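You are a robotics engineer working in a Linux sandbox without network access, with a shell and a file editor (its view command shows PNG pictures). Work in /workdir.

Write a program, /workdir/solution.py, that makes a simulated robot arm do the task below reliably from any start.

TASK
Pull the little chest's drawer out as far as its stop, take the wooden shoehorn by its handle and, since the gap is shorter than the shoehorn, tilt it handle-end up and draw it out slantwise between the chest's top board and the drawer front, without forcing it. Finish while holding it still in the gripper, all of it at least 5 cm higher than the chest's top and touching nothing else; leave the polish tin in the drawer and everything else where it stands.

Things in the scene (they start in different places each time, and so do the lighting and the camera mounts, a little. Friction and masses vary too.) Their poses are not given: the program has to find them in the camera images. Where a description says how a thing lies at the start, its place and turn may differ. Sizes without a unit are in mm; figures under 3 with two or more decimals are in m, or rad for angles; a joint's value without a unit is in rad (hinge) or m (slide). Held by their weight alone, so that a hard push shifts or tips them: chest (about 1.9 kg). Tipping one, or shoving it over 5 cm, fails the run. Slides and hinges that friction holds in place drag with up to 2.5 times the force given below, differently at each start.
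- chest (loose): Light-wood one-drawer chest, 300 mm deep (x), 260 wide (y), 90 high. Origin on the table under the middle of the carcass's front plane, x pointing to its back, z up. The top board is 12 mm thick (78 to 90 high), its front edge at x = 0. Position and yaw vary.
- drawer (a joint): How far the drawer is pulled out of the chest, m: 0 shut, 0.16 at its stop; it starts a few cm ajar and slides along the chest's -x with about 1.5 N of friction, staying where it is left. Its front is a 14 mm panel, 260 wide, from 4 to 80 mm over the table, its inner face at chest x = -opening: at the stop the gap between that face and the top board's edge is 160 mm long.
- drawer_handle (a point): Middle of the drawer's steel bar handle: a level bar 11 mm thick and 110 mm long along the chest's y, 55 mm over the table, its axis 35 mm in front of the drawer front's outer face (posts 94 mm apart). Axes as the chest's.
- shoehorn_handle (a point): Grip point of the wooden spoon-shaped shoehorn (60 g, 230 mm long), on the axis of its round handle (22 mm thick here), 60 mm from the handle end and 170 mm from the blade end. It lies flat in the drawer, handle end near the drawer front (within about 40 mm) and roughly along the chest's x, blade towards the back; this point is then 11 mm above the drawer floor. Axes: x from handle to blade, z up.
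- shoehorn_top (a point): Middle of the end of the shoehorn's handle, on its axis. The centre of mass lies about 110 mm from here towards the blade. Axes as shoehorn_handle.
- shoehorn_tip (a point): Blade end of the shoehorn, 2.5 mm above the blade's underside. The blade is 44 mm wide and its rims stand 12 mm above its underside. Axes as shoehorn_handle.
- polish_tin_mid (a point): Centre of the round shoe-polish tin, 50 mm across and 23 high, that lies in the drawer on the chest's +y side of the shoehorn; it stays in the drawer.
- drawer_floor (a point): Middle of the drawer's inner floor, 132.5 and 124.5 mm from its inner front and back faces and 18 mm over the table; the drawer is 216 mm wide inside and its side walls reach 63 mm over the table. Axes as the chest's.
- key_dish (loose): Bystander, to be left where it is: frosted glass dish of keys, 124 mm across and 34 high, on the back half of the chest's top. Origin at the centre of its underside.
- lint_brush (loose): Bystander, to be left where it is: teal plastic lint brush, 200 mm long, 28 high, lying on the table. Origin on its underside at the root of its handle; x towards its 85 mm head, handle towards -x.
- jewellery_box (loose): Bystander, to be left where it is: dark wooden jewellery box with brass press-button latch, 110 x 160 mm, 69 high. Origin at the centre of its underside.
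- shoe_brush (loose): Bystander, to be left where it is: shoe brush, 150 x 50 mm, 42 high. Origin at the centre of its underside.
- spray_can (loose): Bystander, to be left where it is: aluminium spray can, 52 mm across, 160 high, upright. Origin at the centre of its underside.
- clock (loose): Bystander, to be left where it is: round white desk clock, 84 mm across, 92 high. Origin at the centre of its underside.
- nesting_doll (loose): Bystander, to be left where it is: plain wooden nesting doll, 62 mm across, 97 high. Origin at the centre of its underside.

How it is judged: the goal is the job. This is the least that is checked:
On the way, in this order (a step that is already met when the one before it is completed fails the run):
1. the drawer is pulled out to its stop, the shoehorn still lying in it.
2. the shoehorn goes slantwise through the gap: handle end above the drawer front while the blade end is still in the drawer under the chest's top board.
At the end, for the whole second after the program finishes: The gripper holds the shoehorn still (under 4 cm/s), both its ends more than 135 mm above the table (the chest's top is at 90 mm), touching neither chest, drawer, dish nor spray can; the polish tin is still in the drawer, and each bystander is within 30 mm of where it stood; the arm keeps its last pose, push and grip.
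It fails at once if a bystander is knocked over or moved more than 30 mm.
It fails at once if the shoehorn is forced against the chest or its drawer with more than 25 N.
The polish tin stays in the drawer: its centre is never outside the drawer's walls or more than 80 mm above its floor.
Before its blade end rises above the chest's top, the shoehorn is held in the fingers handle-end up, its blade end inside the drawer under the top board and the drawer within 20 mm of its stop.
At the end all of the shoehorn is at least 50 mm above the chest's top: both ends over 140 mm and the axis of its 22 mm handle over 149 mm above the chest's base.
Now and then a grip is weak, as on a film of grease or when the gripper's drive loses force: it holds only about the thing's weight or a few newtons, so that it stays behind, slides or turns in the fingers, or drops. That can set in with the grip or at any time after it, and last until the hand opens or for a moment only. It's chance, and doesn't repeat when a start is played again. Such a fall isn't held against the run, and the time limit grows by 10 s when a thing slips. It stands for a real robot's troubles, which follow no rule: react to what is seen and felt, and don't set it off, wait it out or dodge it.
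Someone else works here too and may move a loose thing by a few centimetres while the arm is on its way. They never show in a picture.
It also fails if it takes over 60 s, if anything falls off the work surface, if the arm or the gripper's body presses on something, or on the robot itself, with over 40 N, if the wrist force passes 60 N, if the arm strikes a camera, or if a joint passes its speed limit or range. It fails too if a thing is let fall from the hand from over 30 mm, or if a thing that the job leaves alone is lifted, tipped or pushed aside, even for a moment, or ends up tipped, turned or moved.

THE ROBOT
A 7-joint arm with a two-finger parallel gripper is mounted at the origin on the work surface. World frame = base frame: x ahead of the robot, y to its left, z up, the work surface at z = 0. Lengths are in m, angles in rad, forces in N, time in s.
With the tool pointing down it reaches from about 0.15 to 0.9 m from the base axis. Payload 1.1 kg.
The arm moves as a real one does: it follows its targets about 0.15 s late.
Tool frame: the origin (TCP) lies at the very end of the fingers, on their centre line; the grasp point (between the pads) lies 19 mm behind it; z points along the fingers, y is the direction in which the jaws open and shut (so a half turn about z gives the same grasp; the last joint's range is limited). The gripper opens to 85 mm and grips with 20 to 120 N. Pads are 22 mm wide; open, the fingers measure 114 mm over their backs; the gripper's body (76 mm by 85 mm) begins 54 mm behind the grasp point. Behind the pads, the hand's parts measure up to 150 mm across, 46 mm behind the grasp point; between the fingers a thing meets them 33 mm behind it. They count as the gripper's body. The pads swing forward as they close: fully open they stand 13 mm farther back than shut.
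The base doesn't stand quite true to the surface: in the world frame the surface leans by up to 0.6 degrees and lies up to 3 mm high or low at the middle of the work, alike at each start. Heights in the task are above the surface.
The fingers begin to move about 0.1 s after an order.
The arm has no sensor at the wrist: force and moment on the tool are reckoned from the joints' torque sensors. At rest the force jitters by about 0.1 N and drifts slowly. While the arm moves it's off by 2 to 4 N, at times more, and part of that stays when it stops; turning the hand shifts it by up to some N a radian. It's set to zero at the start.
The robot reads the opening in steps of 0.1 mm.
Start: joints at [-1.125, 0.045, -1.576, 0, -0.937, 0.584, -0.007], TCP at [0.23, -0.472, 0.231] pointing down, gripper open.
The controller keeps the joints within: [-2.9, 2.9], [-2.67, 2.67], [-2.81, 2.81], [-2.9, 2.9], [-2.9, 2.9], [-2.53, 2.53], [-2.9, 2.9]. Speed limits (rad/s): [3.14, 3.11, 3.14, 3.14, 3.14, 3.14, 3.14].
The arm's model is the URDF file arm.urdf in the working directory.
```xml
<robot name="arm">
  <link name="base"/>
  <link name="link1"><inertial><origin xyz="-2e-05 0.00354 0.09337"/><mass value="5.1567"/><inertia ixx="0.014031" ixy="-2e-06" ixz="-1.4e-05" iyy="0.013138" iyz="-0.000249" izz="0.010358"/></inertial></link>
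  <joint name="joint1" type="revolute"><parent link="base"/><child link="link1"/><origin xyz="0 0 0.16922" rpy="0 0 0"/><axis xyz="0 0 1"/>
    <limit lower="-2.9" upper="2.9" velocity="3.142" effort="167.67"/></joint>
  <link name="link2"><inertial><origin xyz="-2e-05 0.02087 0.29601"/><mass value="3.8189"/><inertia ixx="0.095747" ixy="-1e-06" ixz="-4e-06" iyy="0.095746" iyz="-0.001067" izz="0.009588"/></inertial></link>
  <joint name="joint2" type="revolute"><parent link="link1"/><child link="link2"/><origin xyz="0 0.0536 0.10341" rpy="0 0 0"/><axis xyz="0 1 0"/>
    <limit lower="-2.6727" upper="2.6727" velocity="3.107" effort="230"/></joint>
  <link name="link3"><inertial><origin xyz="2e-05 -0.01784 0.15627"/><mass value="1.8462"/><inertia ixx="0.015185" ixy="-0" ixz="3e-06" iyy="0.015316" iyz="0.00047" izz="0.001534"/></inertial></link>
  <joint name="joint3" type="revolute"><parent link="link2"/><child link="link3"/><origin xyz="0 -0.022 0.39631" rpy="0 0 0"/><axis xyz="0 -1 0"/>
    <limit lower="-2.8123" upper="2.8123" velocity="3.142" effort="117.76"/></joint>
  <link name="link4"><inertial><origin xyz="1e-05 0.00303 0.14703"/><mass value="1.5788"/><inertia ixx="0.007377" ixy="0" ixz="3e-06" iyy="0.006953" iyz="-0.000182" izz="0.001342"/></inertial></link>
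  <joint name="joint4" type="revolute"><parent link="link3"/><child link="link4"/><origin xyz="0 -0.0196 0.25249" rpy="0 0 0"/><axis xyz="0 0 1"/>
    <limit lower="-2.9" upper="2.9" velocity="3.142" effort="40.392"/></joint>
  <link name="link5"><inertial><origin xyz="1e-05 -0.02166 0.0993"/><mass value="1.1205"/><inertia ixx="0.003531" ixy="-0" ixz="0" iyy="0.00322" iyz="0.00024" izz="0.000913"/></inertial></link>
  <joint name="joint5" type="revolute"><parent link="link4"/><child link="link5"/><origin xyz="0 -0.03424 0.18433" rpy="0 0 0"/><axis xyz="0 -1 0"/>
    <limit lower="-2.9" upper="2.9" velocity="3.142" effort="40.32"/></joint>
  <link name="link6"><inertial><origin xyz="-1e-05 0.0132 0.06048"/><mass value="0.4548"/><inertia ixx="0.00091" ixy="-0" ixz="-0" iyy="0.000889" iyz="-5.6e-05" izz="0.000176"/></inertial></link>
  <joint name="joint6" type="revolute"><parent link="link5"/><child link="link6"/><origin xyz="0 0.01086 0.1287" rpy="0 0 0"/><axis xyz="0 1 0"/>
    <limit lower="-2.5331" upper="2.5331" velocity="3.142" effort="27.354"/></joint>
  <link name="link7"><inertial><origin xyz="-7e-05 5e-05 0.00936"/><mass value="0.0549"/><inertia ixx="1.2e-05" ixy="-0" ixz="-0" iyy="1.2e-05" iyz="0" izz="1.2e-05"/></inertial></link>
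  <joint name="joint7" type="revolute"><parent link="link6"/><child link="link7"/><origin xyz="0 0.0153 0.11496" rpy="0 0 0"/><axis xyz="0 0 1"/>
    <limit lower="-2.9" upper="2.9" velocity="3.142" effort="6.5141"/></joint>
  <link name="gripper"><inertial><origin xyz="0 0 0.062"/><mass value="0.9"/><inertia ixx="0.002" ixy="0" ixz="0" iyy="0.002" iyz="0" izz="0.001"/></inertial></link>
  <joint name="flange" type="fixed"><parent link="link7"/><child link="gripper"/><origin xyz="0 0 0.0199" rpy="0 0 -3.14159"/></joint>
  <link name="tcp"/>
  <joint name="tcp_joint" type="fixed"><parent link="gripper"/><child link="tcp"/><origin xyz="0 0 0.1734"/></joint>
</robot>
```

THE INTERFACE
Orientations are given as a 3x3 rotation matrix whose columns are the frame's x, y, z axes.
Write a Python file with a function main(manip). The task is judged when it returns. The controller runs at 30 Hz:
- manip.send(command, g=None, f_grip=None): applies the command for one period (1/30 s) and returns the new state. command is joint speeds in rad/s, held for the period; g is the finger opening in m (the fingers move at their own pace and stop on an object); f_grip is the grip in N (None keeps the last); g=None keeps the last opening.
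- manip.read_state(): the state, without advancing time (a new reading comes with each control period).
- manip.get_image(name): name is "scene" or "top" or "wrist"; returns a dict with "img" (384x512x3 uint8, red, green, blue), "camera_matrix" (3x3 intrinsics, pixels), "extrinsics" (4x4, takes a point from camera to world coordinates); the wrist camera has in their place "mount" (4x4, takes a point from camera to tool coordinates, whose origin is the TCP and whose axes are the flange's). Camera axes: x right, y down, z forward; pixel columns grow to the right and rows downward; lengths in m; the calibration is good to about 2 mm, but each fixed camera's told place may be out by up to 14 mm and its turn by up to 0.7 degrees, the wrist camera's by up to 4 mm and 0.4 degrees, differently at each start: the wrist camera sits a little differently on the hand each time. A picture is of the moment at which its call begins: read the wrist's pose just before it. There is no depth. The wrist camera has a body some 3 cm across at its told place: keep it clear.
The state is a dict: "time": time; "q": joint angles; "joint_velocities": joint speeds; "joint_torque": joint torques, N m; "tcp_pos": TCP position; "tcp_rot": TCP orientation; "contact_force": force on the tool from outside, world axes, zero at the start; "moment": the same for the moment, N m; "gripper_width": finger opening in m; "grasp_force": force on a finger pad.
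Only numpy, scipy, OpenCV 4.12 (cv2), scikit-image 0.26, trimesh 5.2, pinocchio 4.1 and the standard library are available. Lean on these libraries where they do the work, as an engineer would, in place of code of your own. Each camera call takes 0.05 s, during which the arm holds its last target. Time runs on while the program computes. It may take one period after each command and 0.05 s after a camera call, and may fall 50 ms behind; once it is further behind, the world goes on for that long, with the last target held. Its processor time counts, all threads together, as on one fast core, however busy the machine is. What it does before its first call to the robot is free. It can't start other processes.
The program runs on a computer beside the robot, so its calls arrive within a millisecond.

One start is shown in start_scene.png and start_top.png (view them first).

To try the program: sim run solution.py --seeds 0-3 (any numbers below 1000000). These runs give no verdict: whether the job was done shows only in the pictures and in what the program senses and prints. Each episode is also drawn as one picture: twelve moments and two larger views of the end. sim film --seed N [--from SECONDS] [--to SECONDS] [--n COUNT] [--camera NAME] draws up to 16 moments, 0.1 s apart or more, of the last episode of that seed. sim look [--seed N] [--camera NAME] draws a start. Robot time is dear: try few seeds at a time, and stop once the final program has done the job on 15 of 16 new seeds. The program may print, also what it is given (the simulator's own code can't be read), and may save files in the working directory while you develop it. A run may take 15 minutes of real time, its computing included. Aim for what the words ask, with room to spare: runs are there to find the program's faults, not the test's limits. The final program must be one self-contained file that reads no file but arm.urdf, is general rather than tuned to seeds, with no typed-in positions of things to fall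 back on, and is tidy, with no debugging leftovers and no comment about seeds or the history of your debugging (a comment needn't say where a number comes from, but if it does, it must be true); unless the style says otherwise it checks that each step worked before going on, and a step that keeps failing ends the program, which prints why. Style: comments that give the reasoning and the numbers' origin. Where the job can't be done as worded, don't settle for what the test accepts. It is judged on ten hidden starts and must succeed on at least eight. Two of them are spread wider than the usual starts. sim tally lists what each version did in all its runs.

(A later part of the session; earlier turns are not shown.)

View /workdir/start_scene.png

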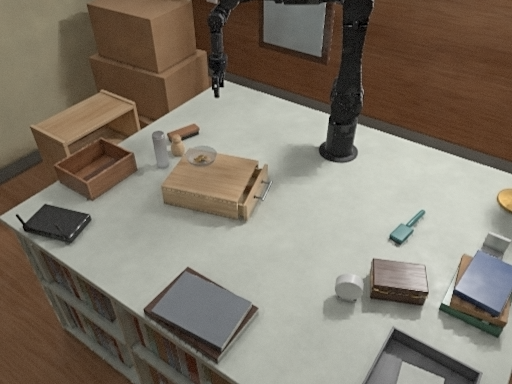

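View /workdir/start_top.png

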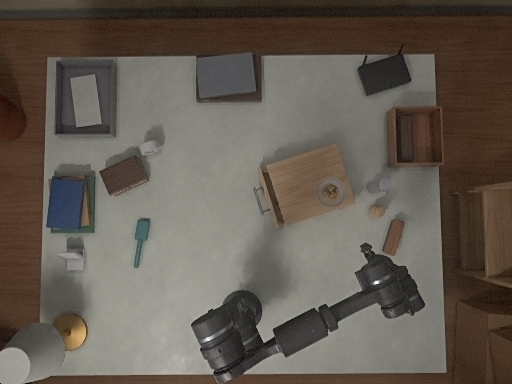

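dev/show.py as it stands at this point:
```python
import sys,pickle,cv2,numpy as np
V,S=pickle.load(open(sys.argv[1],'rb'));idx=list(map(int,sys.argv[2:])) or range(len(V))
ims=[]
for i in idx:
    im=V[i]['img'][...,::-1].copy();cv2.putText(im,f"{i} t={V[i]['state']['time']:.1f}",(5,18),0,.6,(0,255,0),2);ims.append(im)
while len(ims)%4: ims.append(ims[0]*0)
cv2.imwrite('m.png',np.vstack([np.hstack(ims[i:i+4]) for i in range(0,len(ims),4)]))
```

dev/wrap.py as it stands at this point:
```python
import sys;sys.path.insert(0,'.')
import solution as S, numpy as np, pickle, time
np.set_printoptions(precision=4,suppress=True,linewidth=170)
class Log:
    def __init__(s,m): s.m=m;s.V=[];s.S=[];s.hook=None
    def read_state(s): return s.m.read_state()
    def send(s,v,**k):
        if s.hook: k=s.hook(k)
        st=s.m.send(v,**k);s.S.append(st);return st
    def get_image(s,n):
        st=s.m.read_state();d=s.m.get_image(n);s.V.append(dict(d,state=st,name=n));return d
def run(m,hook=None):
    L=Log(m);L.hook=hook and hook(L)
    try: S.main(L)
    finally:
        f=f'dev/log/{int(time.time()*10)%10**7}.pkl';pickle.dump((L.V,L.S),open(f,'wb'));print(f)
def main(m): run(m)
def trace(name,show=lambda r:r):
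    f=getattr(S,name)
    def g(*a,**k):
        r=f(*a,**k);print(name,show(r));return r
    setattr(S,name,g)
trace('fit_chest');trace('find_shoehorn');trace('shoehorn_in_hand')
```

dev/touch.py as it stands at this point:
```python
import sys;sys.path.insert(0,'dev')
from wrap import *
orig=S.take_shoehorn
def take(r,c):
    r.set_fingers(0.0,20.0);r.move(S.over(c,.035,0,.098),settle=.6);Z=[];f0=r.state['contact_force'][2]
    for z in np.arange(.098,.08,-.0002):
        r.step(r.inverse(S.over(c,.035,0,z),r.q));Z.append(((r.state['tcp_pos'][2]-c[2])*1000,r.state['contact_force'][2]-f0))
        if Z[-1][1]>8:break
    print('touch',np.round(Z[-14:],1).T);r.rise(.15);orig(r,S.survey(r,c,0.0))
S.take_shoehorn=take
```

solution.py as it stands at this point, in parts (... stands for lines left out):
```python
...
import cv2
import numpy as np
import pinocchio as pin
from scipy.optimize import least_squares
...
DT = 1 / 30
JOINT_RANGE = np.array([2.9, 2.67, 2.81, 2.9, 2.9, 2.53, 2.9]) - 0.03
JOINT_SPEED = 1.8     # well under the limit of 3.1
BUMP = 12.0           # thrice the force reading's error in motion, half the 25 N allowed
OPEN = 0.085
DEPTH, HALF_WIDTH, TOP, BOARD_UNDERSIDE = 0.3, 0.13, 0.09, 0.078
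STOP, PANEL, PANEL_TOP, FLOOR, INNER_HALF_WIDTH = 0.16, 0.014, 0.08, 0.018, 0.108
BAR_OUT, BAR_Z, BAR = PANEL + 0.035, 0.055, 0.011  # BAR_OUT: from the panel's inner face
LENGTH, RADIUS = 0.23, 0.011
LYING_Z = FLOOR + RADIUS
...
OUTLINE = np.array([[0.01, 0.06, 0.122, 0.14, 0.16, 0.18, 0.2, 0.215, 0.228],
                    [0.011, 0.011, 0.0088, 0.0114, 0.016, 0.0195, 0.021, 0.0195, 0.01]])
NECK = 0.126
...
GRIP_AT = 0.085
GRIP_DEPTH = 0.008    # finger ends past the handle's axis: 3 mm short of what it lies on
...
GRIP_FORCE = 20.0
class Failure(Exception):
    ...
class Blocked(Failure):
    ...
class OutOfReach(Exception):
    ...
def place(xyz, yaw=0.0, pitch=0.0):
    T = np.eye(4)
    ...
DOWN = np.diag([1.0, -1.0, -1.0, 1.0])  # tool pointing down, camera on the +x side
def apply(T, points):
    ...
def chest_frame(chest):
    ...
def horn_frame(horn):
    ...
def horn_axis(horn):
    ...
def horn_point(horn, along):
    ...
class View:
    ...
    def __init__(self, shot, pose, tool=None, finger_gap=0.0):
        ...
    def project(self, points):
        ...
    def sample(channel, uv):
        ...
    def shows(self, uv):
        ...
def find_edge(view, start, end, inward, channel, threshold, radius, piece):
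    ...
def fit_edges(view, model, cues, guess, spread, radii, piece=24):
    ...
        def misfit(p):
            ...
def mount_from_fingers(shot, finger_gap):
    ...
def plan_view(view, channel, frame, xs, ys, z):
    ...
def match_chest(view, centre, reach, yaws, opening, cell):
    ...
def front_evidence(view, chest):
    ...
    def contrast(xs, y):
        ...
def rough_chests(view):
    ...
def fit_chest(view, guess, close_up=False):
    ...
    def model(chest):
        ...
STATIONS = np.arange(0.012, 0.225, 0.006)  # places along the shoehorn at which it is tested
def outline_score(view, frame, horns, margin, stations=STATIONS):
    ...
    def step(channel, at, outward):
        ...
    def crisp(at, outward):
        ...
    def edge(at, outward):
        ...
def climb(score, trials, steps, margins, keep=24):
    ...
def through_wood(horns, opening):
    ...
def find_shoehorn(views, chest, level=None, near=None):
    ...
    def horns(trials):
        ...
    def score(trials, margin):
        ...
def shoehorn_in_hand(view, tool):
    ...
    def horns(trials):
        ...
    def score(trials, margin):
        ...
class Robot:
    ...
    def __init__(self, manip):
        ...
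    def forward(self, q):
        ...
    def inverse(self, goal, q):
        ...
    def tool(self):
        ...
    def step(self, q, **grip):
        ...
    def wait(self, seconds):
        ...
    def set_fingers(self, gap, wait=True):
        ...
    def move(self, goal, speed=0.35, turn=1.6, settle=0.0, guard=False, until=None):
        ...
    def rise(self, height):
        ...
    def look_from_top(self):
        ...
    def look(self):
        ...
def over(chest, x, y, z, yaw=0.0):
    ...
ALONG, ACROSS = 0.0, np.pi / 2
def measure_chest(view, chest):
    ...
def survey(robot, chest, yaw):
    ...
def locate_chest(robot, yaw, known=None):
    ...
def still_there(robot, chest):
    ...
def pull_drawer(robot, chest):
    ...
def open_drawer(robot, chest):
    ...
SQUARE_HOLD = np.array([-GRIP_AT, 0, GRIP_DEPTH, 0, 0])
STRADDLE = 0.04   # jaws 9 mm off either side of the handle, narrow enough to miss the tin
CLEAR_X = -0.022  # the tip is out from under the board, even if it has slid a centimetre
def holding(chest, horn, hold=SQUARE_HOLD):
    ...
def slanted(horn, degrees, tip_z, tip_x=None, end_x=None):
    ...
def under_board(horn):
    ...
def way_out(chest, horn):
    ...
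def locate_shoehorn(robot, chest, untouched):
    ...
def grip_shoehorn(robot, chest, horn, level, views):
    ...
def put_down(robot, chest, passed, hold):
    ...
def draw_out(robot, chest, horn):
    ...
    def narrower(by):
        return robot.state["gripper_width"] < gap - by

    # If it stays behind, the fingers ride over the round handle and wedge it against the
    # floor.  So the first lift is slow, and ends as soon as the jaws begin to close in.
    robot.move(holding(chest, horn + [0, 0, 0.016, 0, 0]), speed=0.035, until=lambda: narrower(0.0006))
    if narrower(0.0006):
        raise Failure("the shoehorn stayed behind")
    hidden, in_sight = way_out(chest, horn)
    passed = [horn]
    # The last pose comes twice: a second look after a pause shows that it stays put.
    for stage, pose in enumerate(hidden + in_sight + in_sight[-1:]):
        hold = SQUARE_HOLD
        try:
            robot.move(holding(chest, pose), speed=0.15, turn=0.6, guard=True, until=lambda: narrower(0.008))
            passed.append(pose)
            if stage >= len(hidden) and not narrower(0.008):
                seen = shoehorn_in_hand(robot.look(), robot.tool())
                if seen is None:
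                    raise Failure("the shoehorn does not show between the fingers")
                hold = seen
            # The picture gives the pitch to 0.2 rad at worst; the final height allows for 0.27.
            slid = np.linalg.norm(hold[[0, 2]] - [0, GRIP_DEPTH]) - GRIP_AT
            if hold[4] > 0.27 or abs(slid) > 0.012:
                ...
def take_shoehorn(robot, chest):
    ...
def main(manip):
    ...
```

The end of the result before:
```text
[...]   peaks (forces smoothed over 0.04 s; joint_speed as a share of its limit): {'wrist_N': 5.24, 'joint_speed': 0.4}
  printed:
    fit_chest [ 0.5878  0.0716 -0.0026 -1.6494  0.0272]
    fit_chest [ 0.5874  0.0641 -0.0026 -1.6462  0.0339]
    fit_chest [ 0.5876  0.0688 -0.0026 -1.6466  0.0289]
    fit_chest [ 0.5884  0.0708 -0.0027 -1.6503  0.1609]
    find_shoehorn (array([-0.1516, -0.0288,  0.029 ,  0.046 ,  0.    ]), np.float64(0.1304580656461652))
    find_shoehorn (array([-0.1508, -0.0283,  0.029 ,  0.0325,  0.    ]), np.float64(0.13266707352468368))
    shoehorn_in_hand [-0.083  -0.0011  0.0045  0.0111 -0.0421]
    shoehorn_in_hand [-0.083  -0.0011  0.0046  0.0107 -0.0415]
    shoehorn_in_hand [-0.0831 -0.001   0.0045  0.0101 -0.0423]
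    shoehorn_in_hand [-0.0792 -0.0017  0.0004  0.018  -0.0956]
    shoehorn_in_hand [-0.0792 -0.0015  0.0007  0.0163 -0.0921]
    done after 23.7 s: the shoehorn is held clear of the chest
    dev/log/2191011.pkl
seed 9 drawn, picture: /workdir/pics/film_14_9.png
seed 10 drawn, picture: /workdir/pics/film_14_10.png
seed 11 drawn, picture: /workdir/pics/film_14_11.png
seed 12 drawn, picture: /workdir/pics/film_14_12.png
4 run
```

```bash
cd /workdir; sim film --seed 9 --from 16.5 --to 24 --n 12 --camera scene; python3 dev/show.py dev/log/2191015.pkl 2 3 4 5 7 8 9 10 11 12 ; python3 - <<'E'
import pickle,numpy as np
V,S=pickle.load(open('dev/log/2191015.pkl','rb'))
for s in S[::3]:
    if s['time']>15.8: print(round(s['time'],2),(s['tcp_pos']*1000).round(1),s['contact_force'].round(1),round(s['gripper_width']*1000,1),round(s['grasp_force'],1))
E
```

View /workdir/m.png

View /workdir/pics/film_14_9.png

```text
picture: /workdir/pics/part_0_9.png
15.81 [486.3  58.6  45. ] [ 0.5 -0.7 -0.5] 40.0 0.0
15.91 [485.9  58.6  38.7] [-0.3 -1.9 -2.9] 40.0 0.0
16.01 [485.4  58.6  31.7] [-2.1 -3.5 -1.3] 40.0 0.0
16.11 [485.1  58.5  25.8] [-0.6 -0.3 -2.7] 40.0 0.0
16.21 [485.   58.5  22. ] [-0.8 -0.5 -0.6] 40.0 0.0
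16.31 [485.2  58.5  20.7] [-2.  -0.7 -1.4] 40.0 0.0
16.41 [485.6  58.6  20.6] [-1.7 -1.7 -0.7] 40.0 0.0
16.51 [485.7  58.6  20.7] [-1.6 -1.4 -1. ] 40.0 0.0
16.61 [485.7  58.6  20.7] [-1.6 -1.7 -1.4] 31.6 0.0
16.71 [485.7  58.5  20.7] [-1.8 -1.2  3.3] 20.7 19.5
16.81 [485.7  58.5  20.7] [-2.  -1.2  3. ] 20.7 19.5
16.91 [485.8  58.5  20.7] [-1.9 -1.3  2.9] 20.7 19.5
17.01 [485.7  58.5  20.7] [-1.9 -1.3  3. ] 20.7 19.5
17.11 [485.7  58.5  20.7] [-1.9 -1.3  3. ] 20.7 19.5
17.21 [485.7  58.5  20.7] [-1.9 -1.3  2.9] 20.7 19.5
17.31 [485.5  58.4  21.2] [-0.8 -2.4 -2.1] 20.7 19.6
17.41 [483.3  58.2  23.5] [-0.4 -0.6 -1.4] 20.7 19.6
17.51 [483.2  58.2  27.6] [-0.5 -1.2 -1.8] 20.7 19.6
17.61 [484.6  58.3  32. ] [-1.  -0.9 -3. ] 20.7 19.6
17.71 [485.3  58.4  34.8] [-0.7 -0.5 -1. ] 20.7 19.6
17.81 [485.5  58.4  35.9] [-1.8 -0.4 -0.7] 20.7 19.6
17.91 [485.2  58.2  36.4] [-2.5 -1.1 -1.7] 20.7 19.6
18.01 [484.4  60.   38. ] [-0.5 -0.7 -1.7] 20.7 19.6
18.11 [483.6  62.8  41.6] [-0.7 -0.1 -4.2] 20.7 19.6
18.21 [483.8  65.1  46.5] [ 0.6 -2.6 -2.8] 20.7 19.6
18.31 [484.5  66.1  49.8] [-0.7 -1.2 -3.5] 20.7 19.6
18.41 [484.1  66.8  51.1] [-0.8 -2.5 -3.6] 20.7 19.6
18.51 [483.   68.6  53.7] [-0.4 -1.3 -2.5] 20.7 19.6
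18.61 [482.3  70.3  59.3] [-0.5 -1.1 -3.5] 20.7 19.6
18.71 [482.4  71.3  66.6] [-0.5 -1.3 -2.3] 20.7 19.6
18.81 [482.9  71.6  72.2] [-0.2 -1.6 -1.5] 20.7 19.6
18.91 [482.8  71.7  74.2] [-1.4 -2.5 -2.5] 20.7 19.6
19.01 [481.6  73.4  74.9] [-1.4 -1.8 -3.8] 20.7 19.6
19.11 [479.9  79.   77.9] [-0.8 -2.4 -2.5] 20.7 19.6
19.21 [477.4  88.6  83.5] [ 0.3 -2.5 -3.8] 20.7 19.6
19.31 [474.8  99.3  90.1] [-0.6 -2.3 -3.2] 20.7 19.6
19.41 [472.9 107.2  95.2] [-0.9 -0.4 -3.4] 20.7 19.6
19.7 [472.1 111.4  99.2] [-0.7 -0.7 -2.9] 20.7 19.6
19.8 [472.  112.  100.3] [-0.6 -2.4 -4. ] 20.7 19.6
19.9 [471.2 114.6 103.5] [-1.5 -1.9 -4.6] 20.7 19.6
20.0 [470.  120.1 110.5] [-2.5 -1.3 -4.1] 20.7 19.6
20.1 [468.1 129.1 120.3] [-0.1 -0.9 -3.6] 20.7 19.6
20.2 [466.  138.7 130.5] [-1.8 -0.1 -3.8] 20.7 19.6
20.3 [464.3 146.2 138.3] [-0.9 -1.4 -3.4] 20.7 19.6
20.57 [462.5 151.4 143.2] [-1.2 -2.9 -2.5] 20.7 19.6
20.68 [462.4 151.7 143.4] [ 0.  -1.4 -3.2] 20.7 19.6
20.77 [461.9 153.9 146.2] [ 0.2 -1.6 -4.4] 20.7 19.6
20.88 [460.2 155.4 153.3] [-0.6 -2.5 -3.7] 20.7 19.6
20.98 [459.8 158.3 163.5] [ 0.1 -2.1 -4.1] 20.7 19.6
21.25 [460.2 159.9 171.9] [-1.6 -0.1 -4.8] 20.7 19.6
21.35 [460.4 159.4 171.6] [-1.5 -0.2 -2.9] 20.7 19.6
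21.45 [460.3 158.7 171.1] [-0.6 -0.4 -2.9] 20.7 19.6
21.55 [460.3 157.2 171.1] [-1.2  0.2 -4.5] 20.7 19.6
21.65 [460.7 154.6 172.2] [-2.1  0.5 -5.1] 20.7 19.6
21.75 [461.3 150.5 174. ] [-1.1 -1.7 -3.2] 20.7 19.6
21.85 [462.2 144.9 176.1] [-2.2 -0.2 -3.7] 20.7 19.6
21.95 [463.8 138.2 178.6] [-0.7 -1.  -3.4] 20.7 19.6
22.05 [465.6 130.9 181.3] [ 0.1 -1.1 -2.8] 20.7 19.6
22.15 [467.4 123.7 184.1] [-0.5 -1.6 -0.7] 20.7 19.6
22.25 [469.1 117.1 186.7] [-1.5 -0.9 -2.2] 20.7 19.6
22.35 [470.6 111.8 188.7] [-0.1 -1.1 -2.5] 20.7 19.6
22.45 [471.9 108.  190.3] [ 0.5 -0.8 -2.5] 20.7 19.6
22.55 [472.9 105.7 191.1] [-0.2 -2.2 -1.8] 20.7 19.6
22.83 [474.1 103.9 191.4] [-1.1 -2.1 -1.6] 20.7 19.6
22.93 [474.2 103.8 191.4] [-1.7 -1.9 -1.7] 20.7 19.6
23.03 [474.3 103.9 191.4] [-2.  -1.6 -1.7] 20.7 19.6
23.13 [474.3 103.9 191.4] [-1.8 -1.7 -1.7] 20.7 19.6
23.23 [474.3 104.  191.5] [-1.9 -1.3 -1.9] 20.7 19.6
```

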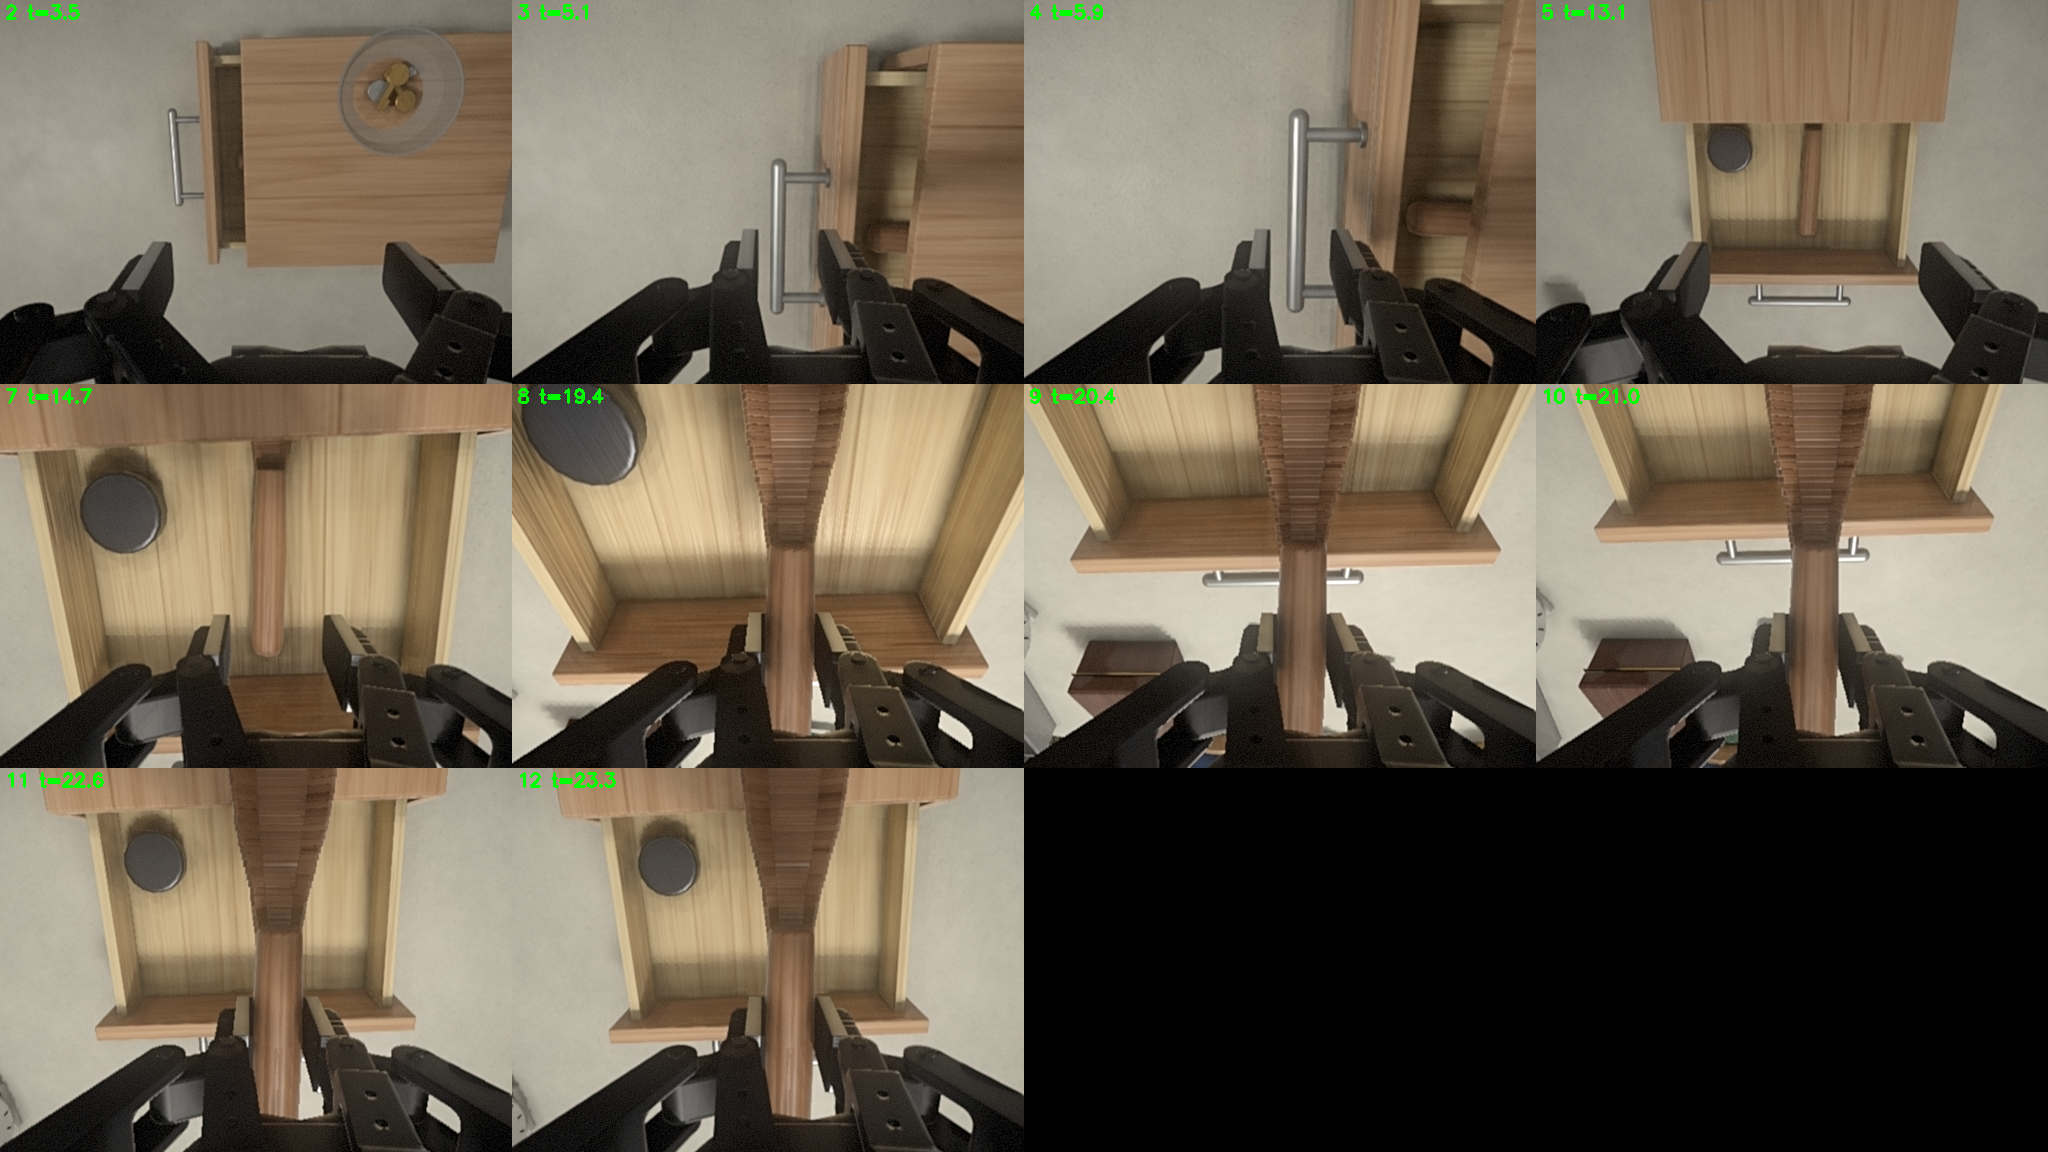

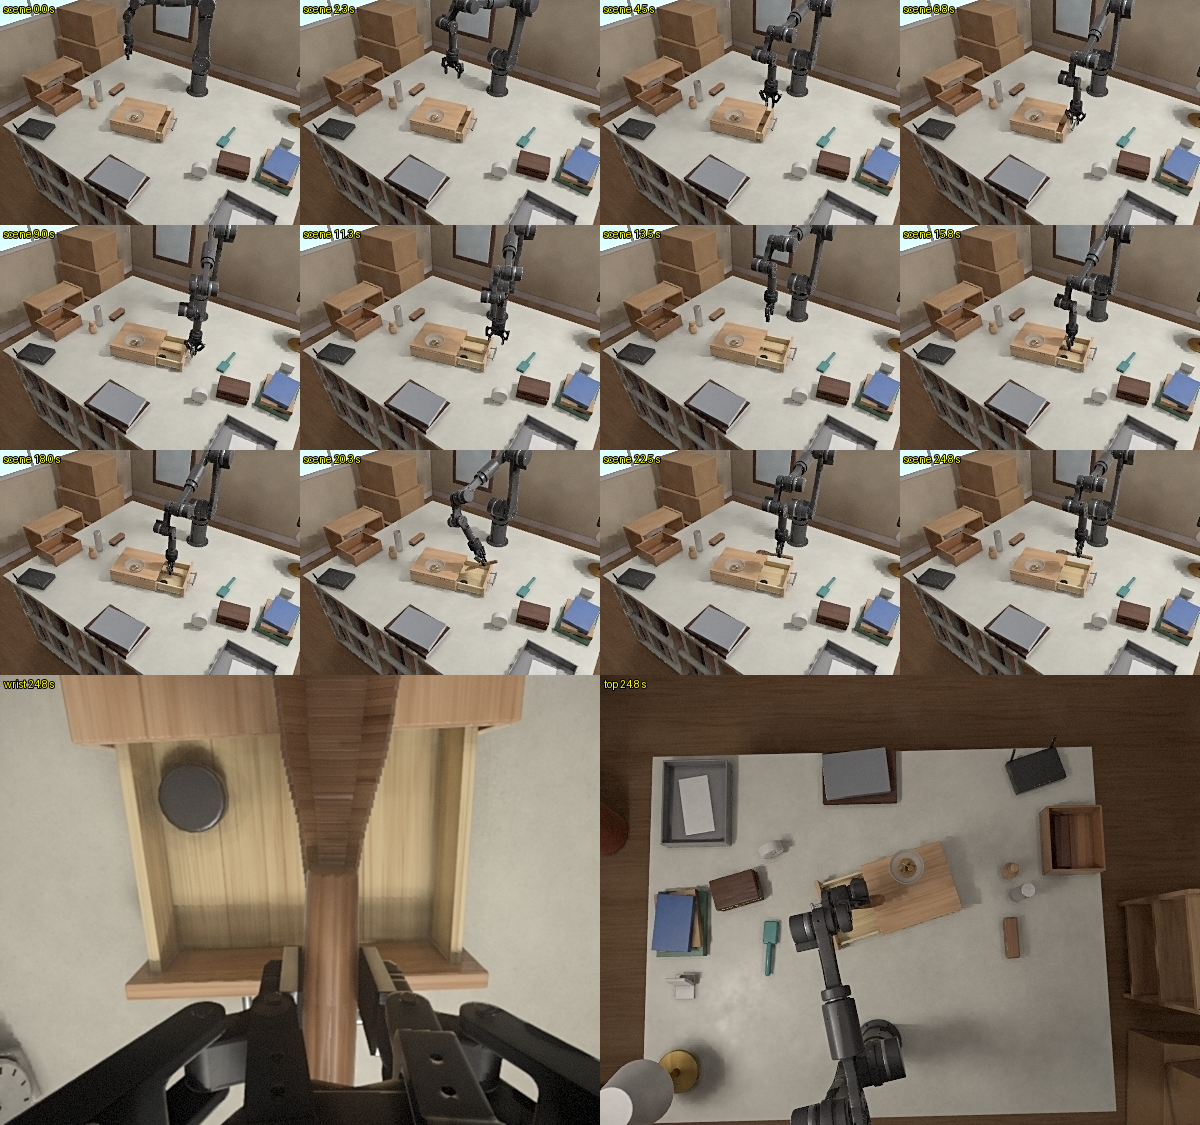

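```bash
cd /workdir; python3 - <<'E'
s=open('solution.py').read()
a='''            if hold[4] > 0.27 or abs(slid) > 0.012:'''
assert a in s
s=s.replace(a,'''            if hold[4] > 0.27 or abs(slid) > (0.012 if horn_point(pose, LENGTH)[2] < TOP else 0.025):''')
open('solution.py','w').write(s)
E
cat > dev/slip.py <<'E'
import sys;sys.path.insert(0,'dev')
import wrap,numpy as np
def make(zs,force,dur,spoof):
    """weaken to `force` N once the held TCP passes height zs, for dur s or until opened"""
    def hook(L):
        st=dict(t0=None,g=None,done=False,closed=False,w=None)
        send=L.m.send
        def h(k):
            s=L.S[-1] if L.S else None
            if k.get('g') is not None: st['closed']=k['g']==0.0
            if st['done'] or s is None: return k
            if st['t0'] is None:
                if st['closed'] and s['grasp_force']>15 and s['tcp_pos'][2]>zs: st['t0']=s['time'];st['w']=s['gripper_width'];st['g']=st['w']+.0009+(.001 if force==0 else 0);print('WEAK at',s['time'])
                else: return k
            if not st['closed']: st['done']=True;return k
            if s['time']-st['t0']>dur: st['done']=True;return dict(k,g=0.0)
            if s['time']-st['t0']>.2: st['g']+=np.clip(s.get('true_f',s['grasp_force'])-force,-3,3)*.000012 if s.get('true_f',s['grasp_force'])>0 else -.0006
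            return dict(k,g=max(st['g'],0))
        class M:
            def __getattr__(_,n): return getattr(m0,n)
            def fake(_,s):
                if spoof and st['t0'] is not None and not st['done']:
                    s=dict(s,true_f=s['grasp_force'])
                    if s['gripper_width']>.015: s['grasp_force']=19.5
                return s
            def send(x,v,**k): return x.fake(m0.send(v,**k))
            def read_state(x): return x.fake(m0.read_state())
        m0=L.m;L.m=M()
        return h
    return lambda m: wrap.run(m,hook)
E
mk(){ printf "import sys;sys.path.insert(0,'dev')\nimport slip\nmain=slip.make($2)\n" > dev/$1.py; }
mk sA "0,0.1,99,True"; mk sB "0.08,0.6,99,True"; mk sC "0.125,0,0.4,True"; mk sD "0.18,0.5,99,True"
(sim run dev/sA.py --seeds 13 >dev/a.txt; sim run dev/sB.py --seeds 14 >dev/b.txt; sim run dev/sC.py --seeds 15 >dev/c.txt; sim run dev/sD.py --seeds 16 > dev/d.txt); cat dev/[abcd].txt
```

```text
seed 13: ran (36.1 s, 1.35 s of it while the program computed)
  peaks (forces smoothed over 0.04 s; joint_speed as a share of its limit): {'wrist_N': 6.61, 'joint_speed': 0.4}
  printed:
    fit_chest [ 0.6401  0.0599 -0.002  -1.599   0.0208]
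    fit_chest [ 0.6393  0.0539 -0.002  -1.5946  0.0272]
    fit_chest [ 0.6401  0.0575 -0.002  -1.5984  0.0237]
    fit_chest [ 0.6385  0.0663 -0.0023 -1.6046  0.1594]
    find_shoehorn (array([-0.151 , -0.0317,  0.029 ,  0.0483,  0.    ]), np.float64(0.0933982269980131))
    find_shoehorn (array([-0.1499, -0.0307,  0.029 ,  0.0421,  0.    ]), np.float64(0.09973725874713327))
    WEAK at 17.825
    the shoehorn is not out yet: the grip gave way
    fit_chest [ 0.6385  0.0663 -0.0024 -1.605   0.1594]
    find_shoehorn (array([-0.1516, -0.0245,  0.0402,  0.0176,  0.0471]), np.float64(0.10060712755073703))
    find_shoehorn (array([-0.1505, -0.024 ,  0.0335,  0.0158, -0.0354]), np.float64(0.09888945409556921))
    shoehorn_in_hand [-0.0846  0.0022  0.0246 -0.0186  0.1934]
    shoehorn_in_hand [-0.0848  0.0013  0.0213 -0.0115  0.1556]
    shoehorn_in_hand [-0.0852  0.0013  0.0236 -0.0127  0.1811]
    shoehorn_in_hand [-0.0824  0.0013  0.0182 -0.0102  0.123 ]
    shoehorn_in_hand [-0.0823  0.0004  0.0216 -0.0058  0.1638]
    done after 34.6 s: the shoehorn is held clear of the chest
    dev/log/2191793.pkl
seed 13 drawn, picture: /workdir/pics/film_15_13.png
1 run
seed 14: ran (35.95 s, 1.63 s of it while the program computed)
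  peaks (forces smoothed over 0.04 s; joint_speed as a share of its limit): {'wrist_N': 5.11, 'joint_speed': 0.38}
  printed:
    fit_chest [ 0.5138 -0.1328 -0.0001  5.0432  0.0333]
    fit_chest [ 0.5156 -0.1398 -0.0001  5.0448  0.0398]
    fit_chest [ 0.5147 -0.1352 -0.0001  5.0454  0.0347]
    fit_chest [ 0.5138 -0.1333 -0.0003  5.0413  0.1606]
    find_shoehorn (array([-0.1434, -0.02  ,  0.029 ,  0.015 ,  0.    ]), np.float64(0.08356525100288903))
    find_shoehorn (array([-0.1427, -0.0198,  0.029 , -0.0015,  0.    ]), np.float64(0.08886364284393296))
    WEAK at 18.4167
    shoehorn_in_hand [-0.0844 -0.0005  0.0188  0.0017  0.1273]
    shoehorn_in_hand [-0.0751  0.0001  0.0473 -0.0049  0.482 ]
    the shoehorn is not out yet: the shoehorn turned 28 degrees and slid -0 mm in the fingers
    fit_chest [ 0.5138 -0.1331 -0.0003  5.0406  0.1604]
    find_shoehorn (array([-0.2025, -0.0203,  0.1031,  0.0186,  0.3187]), np.float64(0.1293137291111356))
    find_shoehorn (array([-0.2018, -0.0197,  0.1051,  0.0118,  0.3419]), np.float64(0.12408652615900383))
    shoehorn_in_hand [-0.082   0.0004  0.0155 -0.0082  0.0911]
    shoehorn_in_hand [-0.0818  0.0015  0.0162 -0.0151  0.0999]
    shoehorn_in_hand [-0.0823  0.0013  0.0244 -0.0165  0.1964]
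    shoehorn_in_hand [-0.079   0.0009  0.0127 -0.0092  0.0594]
    shoehorn_in_hand [-0.0824  0.0012  0.0215 -0.0148  0.1621]
    done after 34.5 s: the shoehorn is held clear of the chest
    dev/log/2192196.pkl
seed 14 drawn, picture: /workdir/pics/film_16_14.png
1 run
seed 15: ran (27.57 s)
  peaks (forces smoothed over 0.04 s; joint_speed as a share of its limit): {'wrist_N': 5.87, 'joint_speed': 0.41}
  printed:
    fit_chest [ 0.6324  0.0233 -0.0018 -1.73    0.0316]
    fit_chest [ 0.6325  0.0161 -0.0018 -1.7235  0.038 ]
    fit_chest [ 0.632   0.0208 -0.0018 -1.7246  0.0333]
    fit_chest [ 0.6376  0.04   -0.0027 -1.7351  0.1519]
    the drawer is not open yet: it is only 152 mm out
    fit_chest None
    fit_chest [ 0.6357  0.0402 -0.0016 -1.7331  0.151 ]
    the drawer is not open yet: the chest is not where it was seen
    fit_chest None
    fit_chest [ 0.6359  0.0402 -0.0016 -1.7337  0.151 ]
    the drawer is not open yet: the chest is not where it was seen
    fit_chest None
    fit_chest [ 0.6359  0.0401 -0.0015 -1.7338  0.151 ]
    the drawer is not open yet: the chest is not where it was seen
    stopped: the drawer could not be pulled to its stop: the chest is not where it was seen
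    dev/log/2192454.pkl
seed 15 drawn, picture: /workdir/pics/film_17_15.png
1 run
seed 16: ran (40.64 s, 2.04 s of it while the program computed)
  peaks (forces smoothed over 0.04 s; joint_speed as a share of its limit): {'wrist_N': 6.23, 'joint_speed': 0.38}
  printed:
    fit_chest [ 0.5329 -0.1238  0.0006 -1.5479  0.0325]
    fit_chest [ 0.533  -0.1302  0.0006 -1.5432  0.0393]
    fit_chest [ 0.5329 -0.1252  0.0006 -1.5447  0.0343]
    fit_chest [ 0.5314 -0.1229 -0.0004 -1.546   0.1608]
    find_shoehorn (array([-0.1478, -0.0102,  0.029 , -0.0404,  0.    ]), np.float64(0.09979257594553122))
    find_shoehorn (array([-0.1464, -0.0091,  0.029 , -0.0434,  0.    ]), np.float64(0.11019102633147211))
    shoehorn_in_hand [-0.0829 -0.0008  0.0049  0.0059 -0.0371]
    shoehorn_in_hand [-0.0812 -0.0012  0.0021  0.0109 -0.0728]
    shoehorn_in_hand [-0.0828 -0.0008  0.0054  0.0068 -0.0316]
    WEAK at 21.4417
    shoehorn_in_hand [-0.0293  0.0004  0.0187  0.0411  0.3503]
    the shoehorn is not out yet: the shoehorn turned 20 degrees and slid -54 mm in the fingers
    fit_chest [ 0.5313 -0.123  -0.0004 -1.5444  0.1609]
    find_shoehorn (array([-0.2797,  0.0144,  0.1175,  0.0161, -0.05  ]), np.float64(0.028874636794760322))
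    find_shoehorn (array([-0.4192, -0.0118,  0.02  ,  0.081 , -0.2215]), np.float64(0.08907222084605791))
    find_shoehorn (array([-0.4249, -0.0117,  0.0157,  0.0766, -0.1966]), np.float64(0.10043586481373816))
    shoehorn_in_hand [-0.0772 -0.0003 -0.0074  0.0065 -0.1967]
    shoehorn_in_hand [-0.0853 -0.0003  0.0029  0.0025 -0.0603]
    shoehorn_in_hand [-0.0824 -0.0004 -0.0014  0.0041 -0.1139]
    done after 39.1 s: the shoehorn is held clear of the chest
    dev/log/2192860.pkl
seed 16 drawn, picture: /workdir/pics/film_18_16.png
1 run
```

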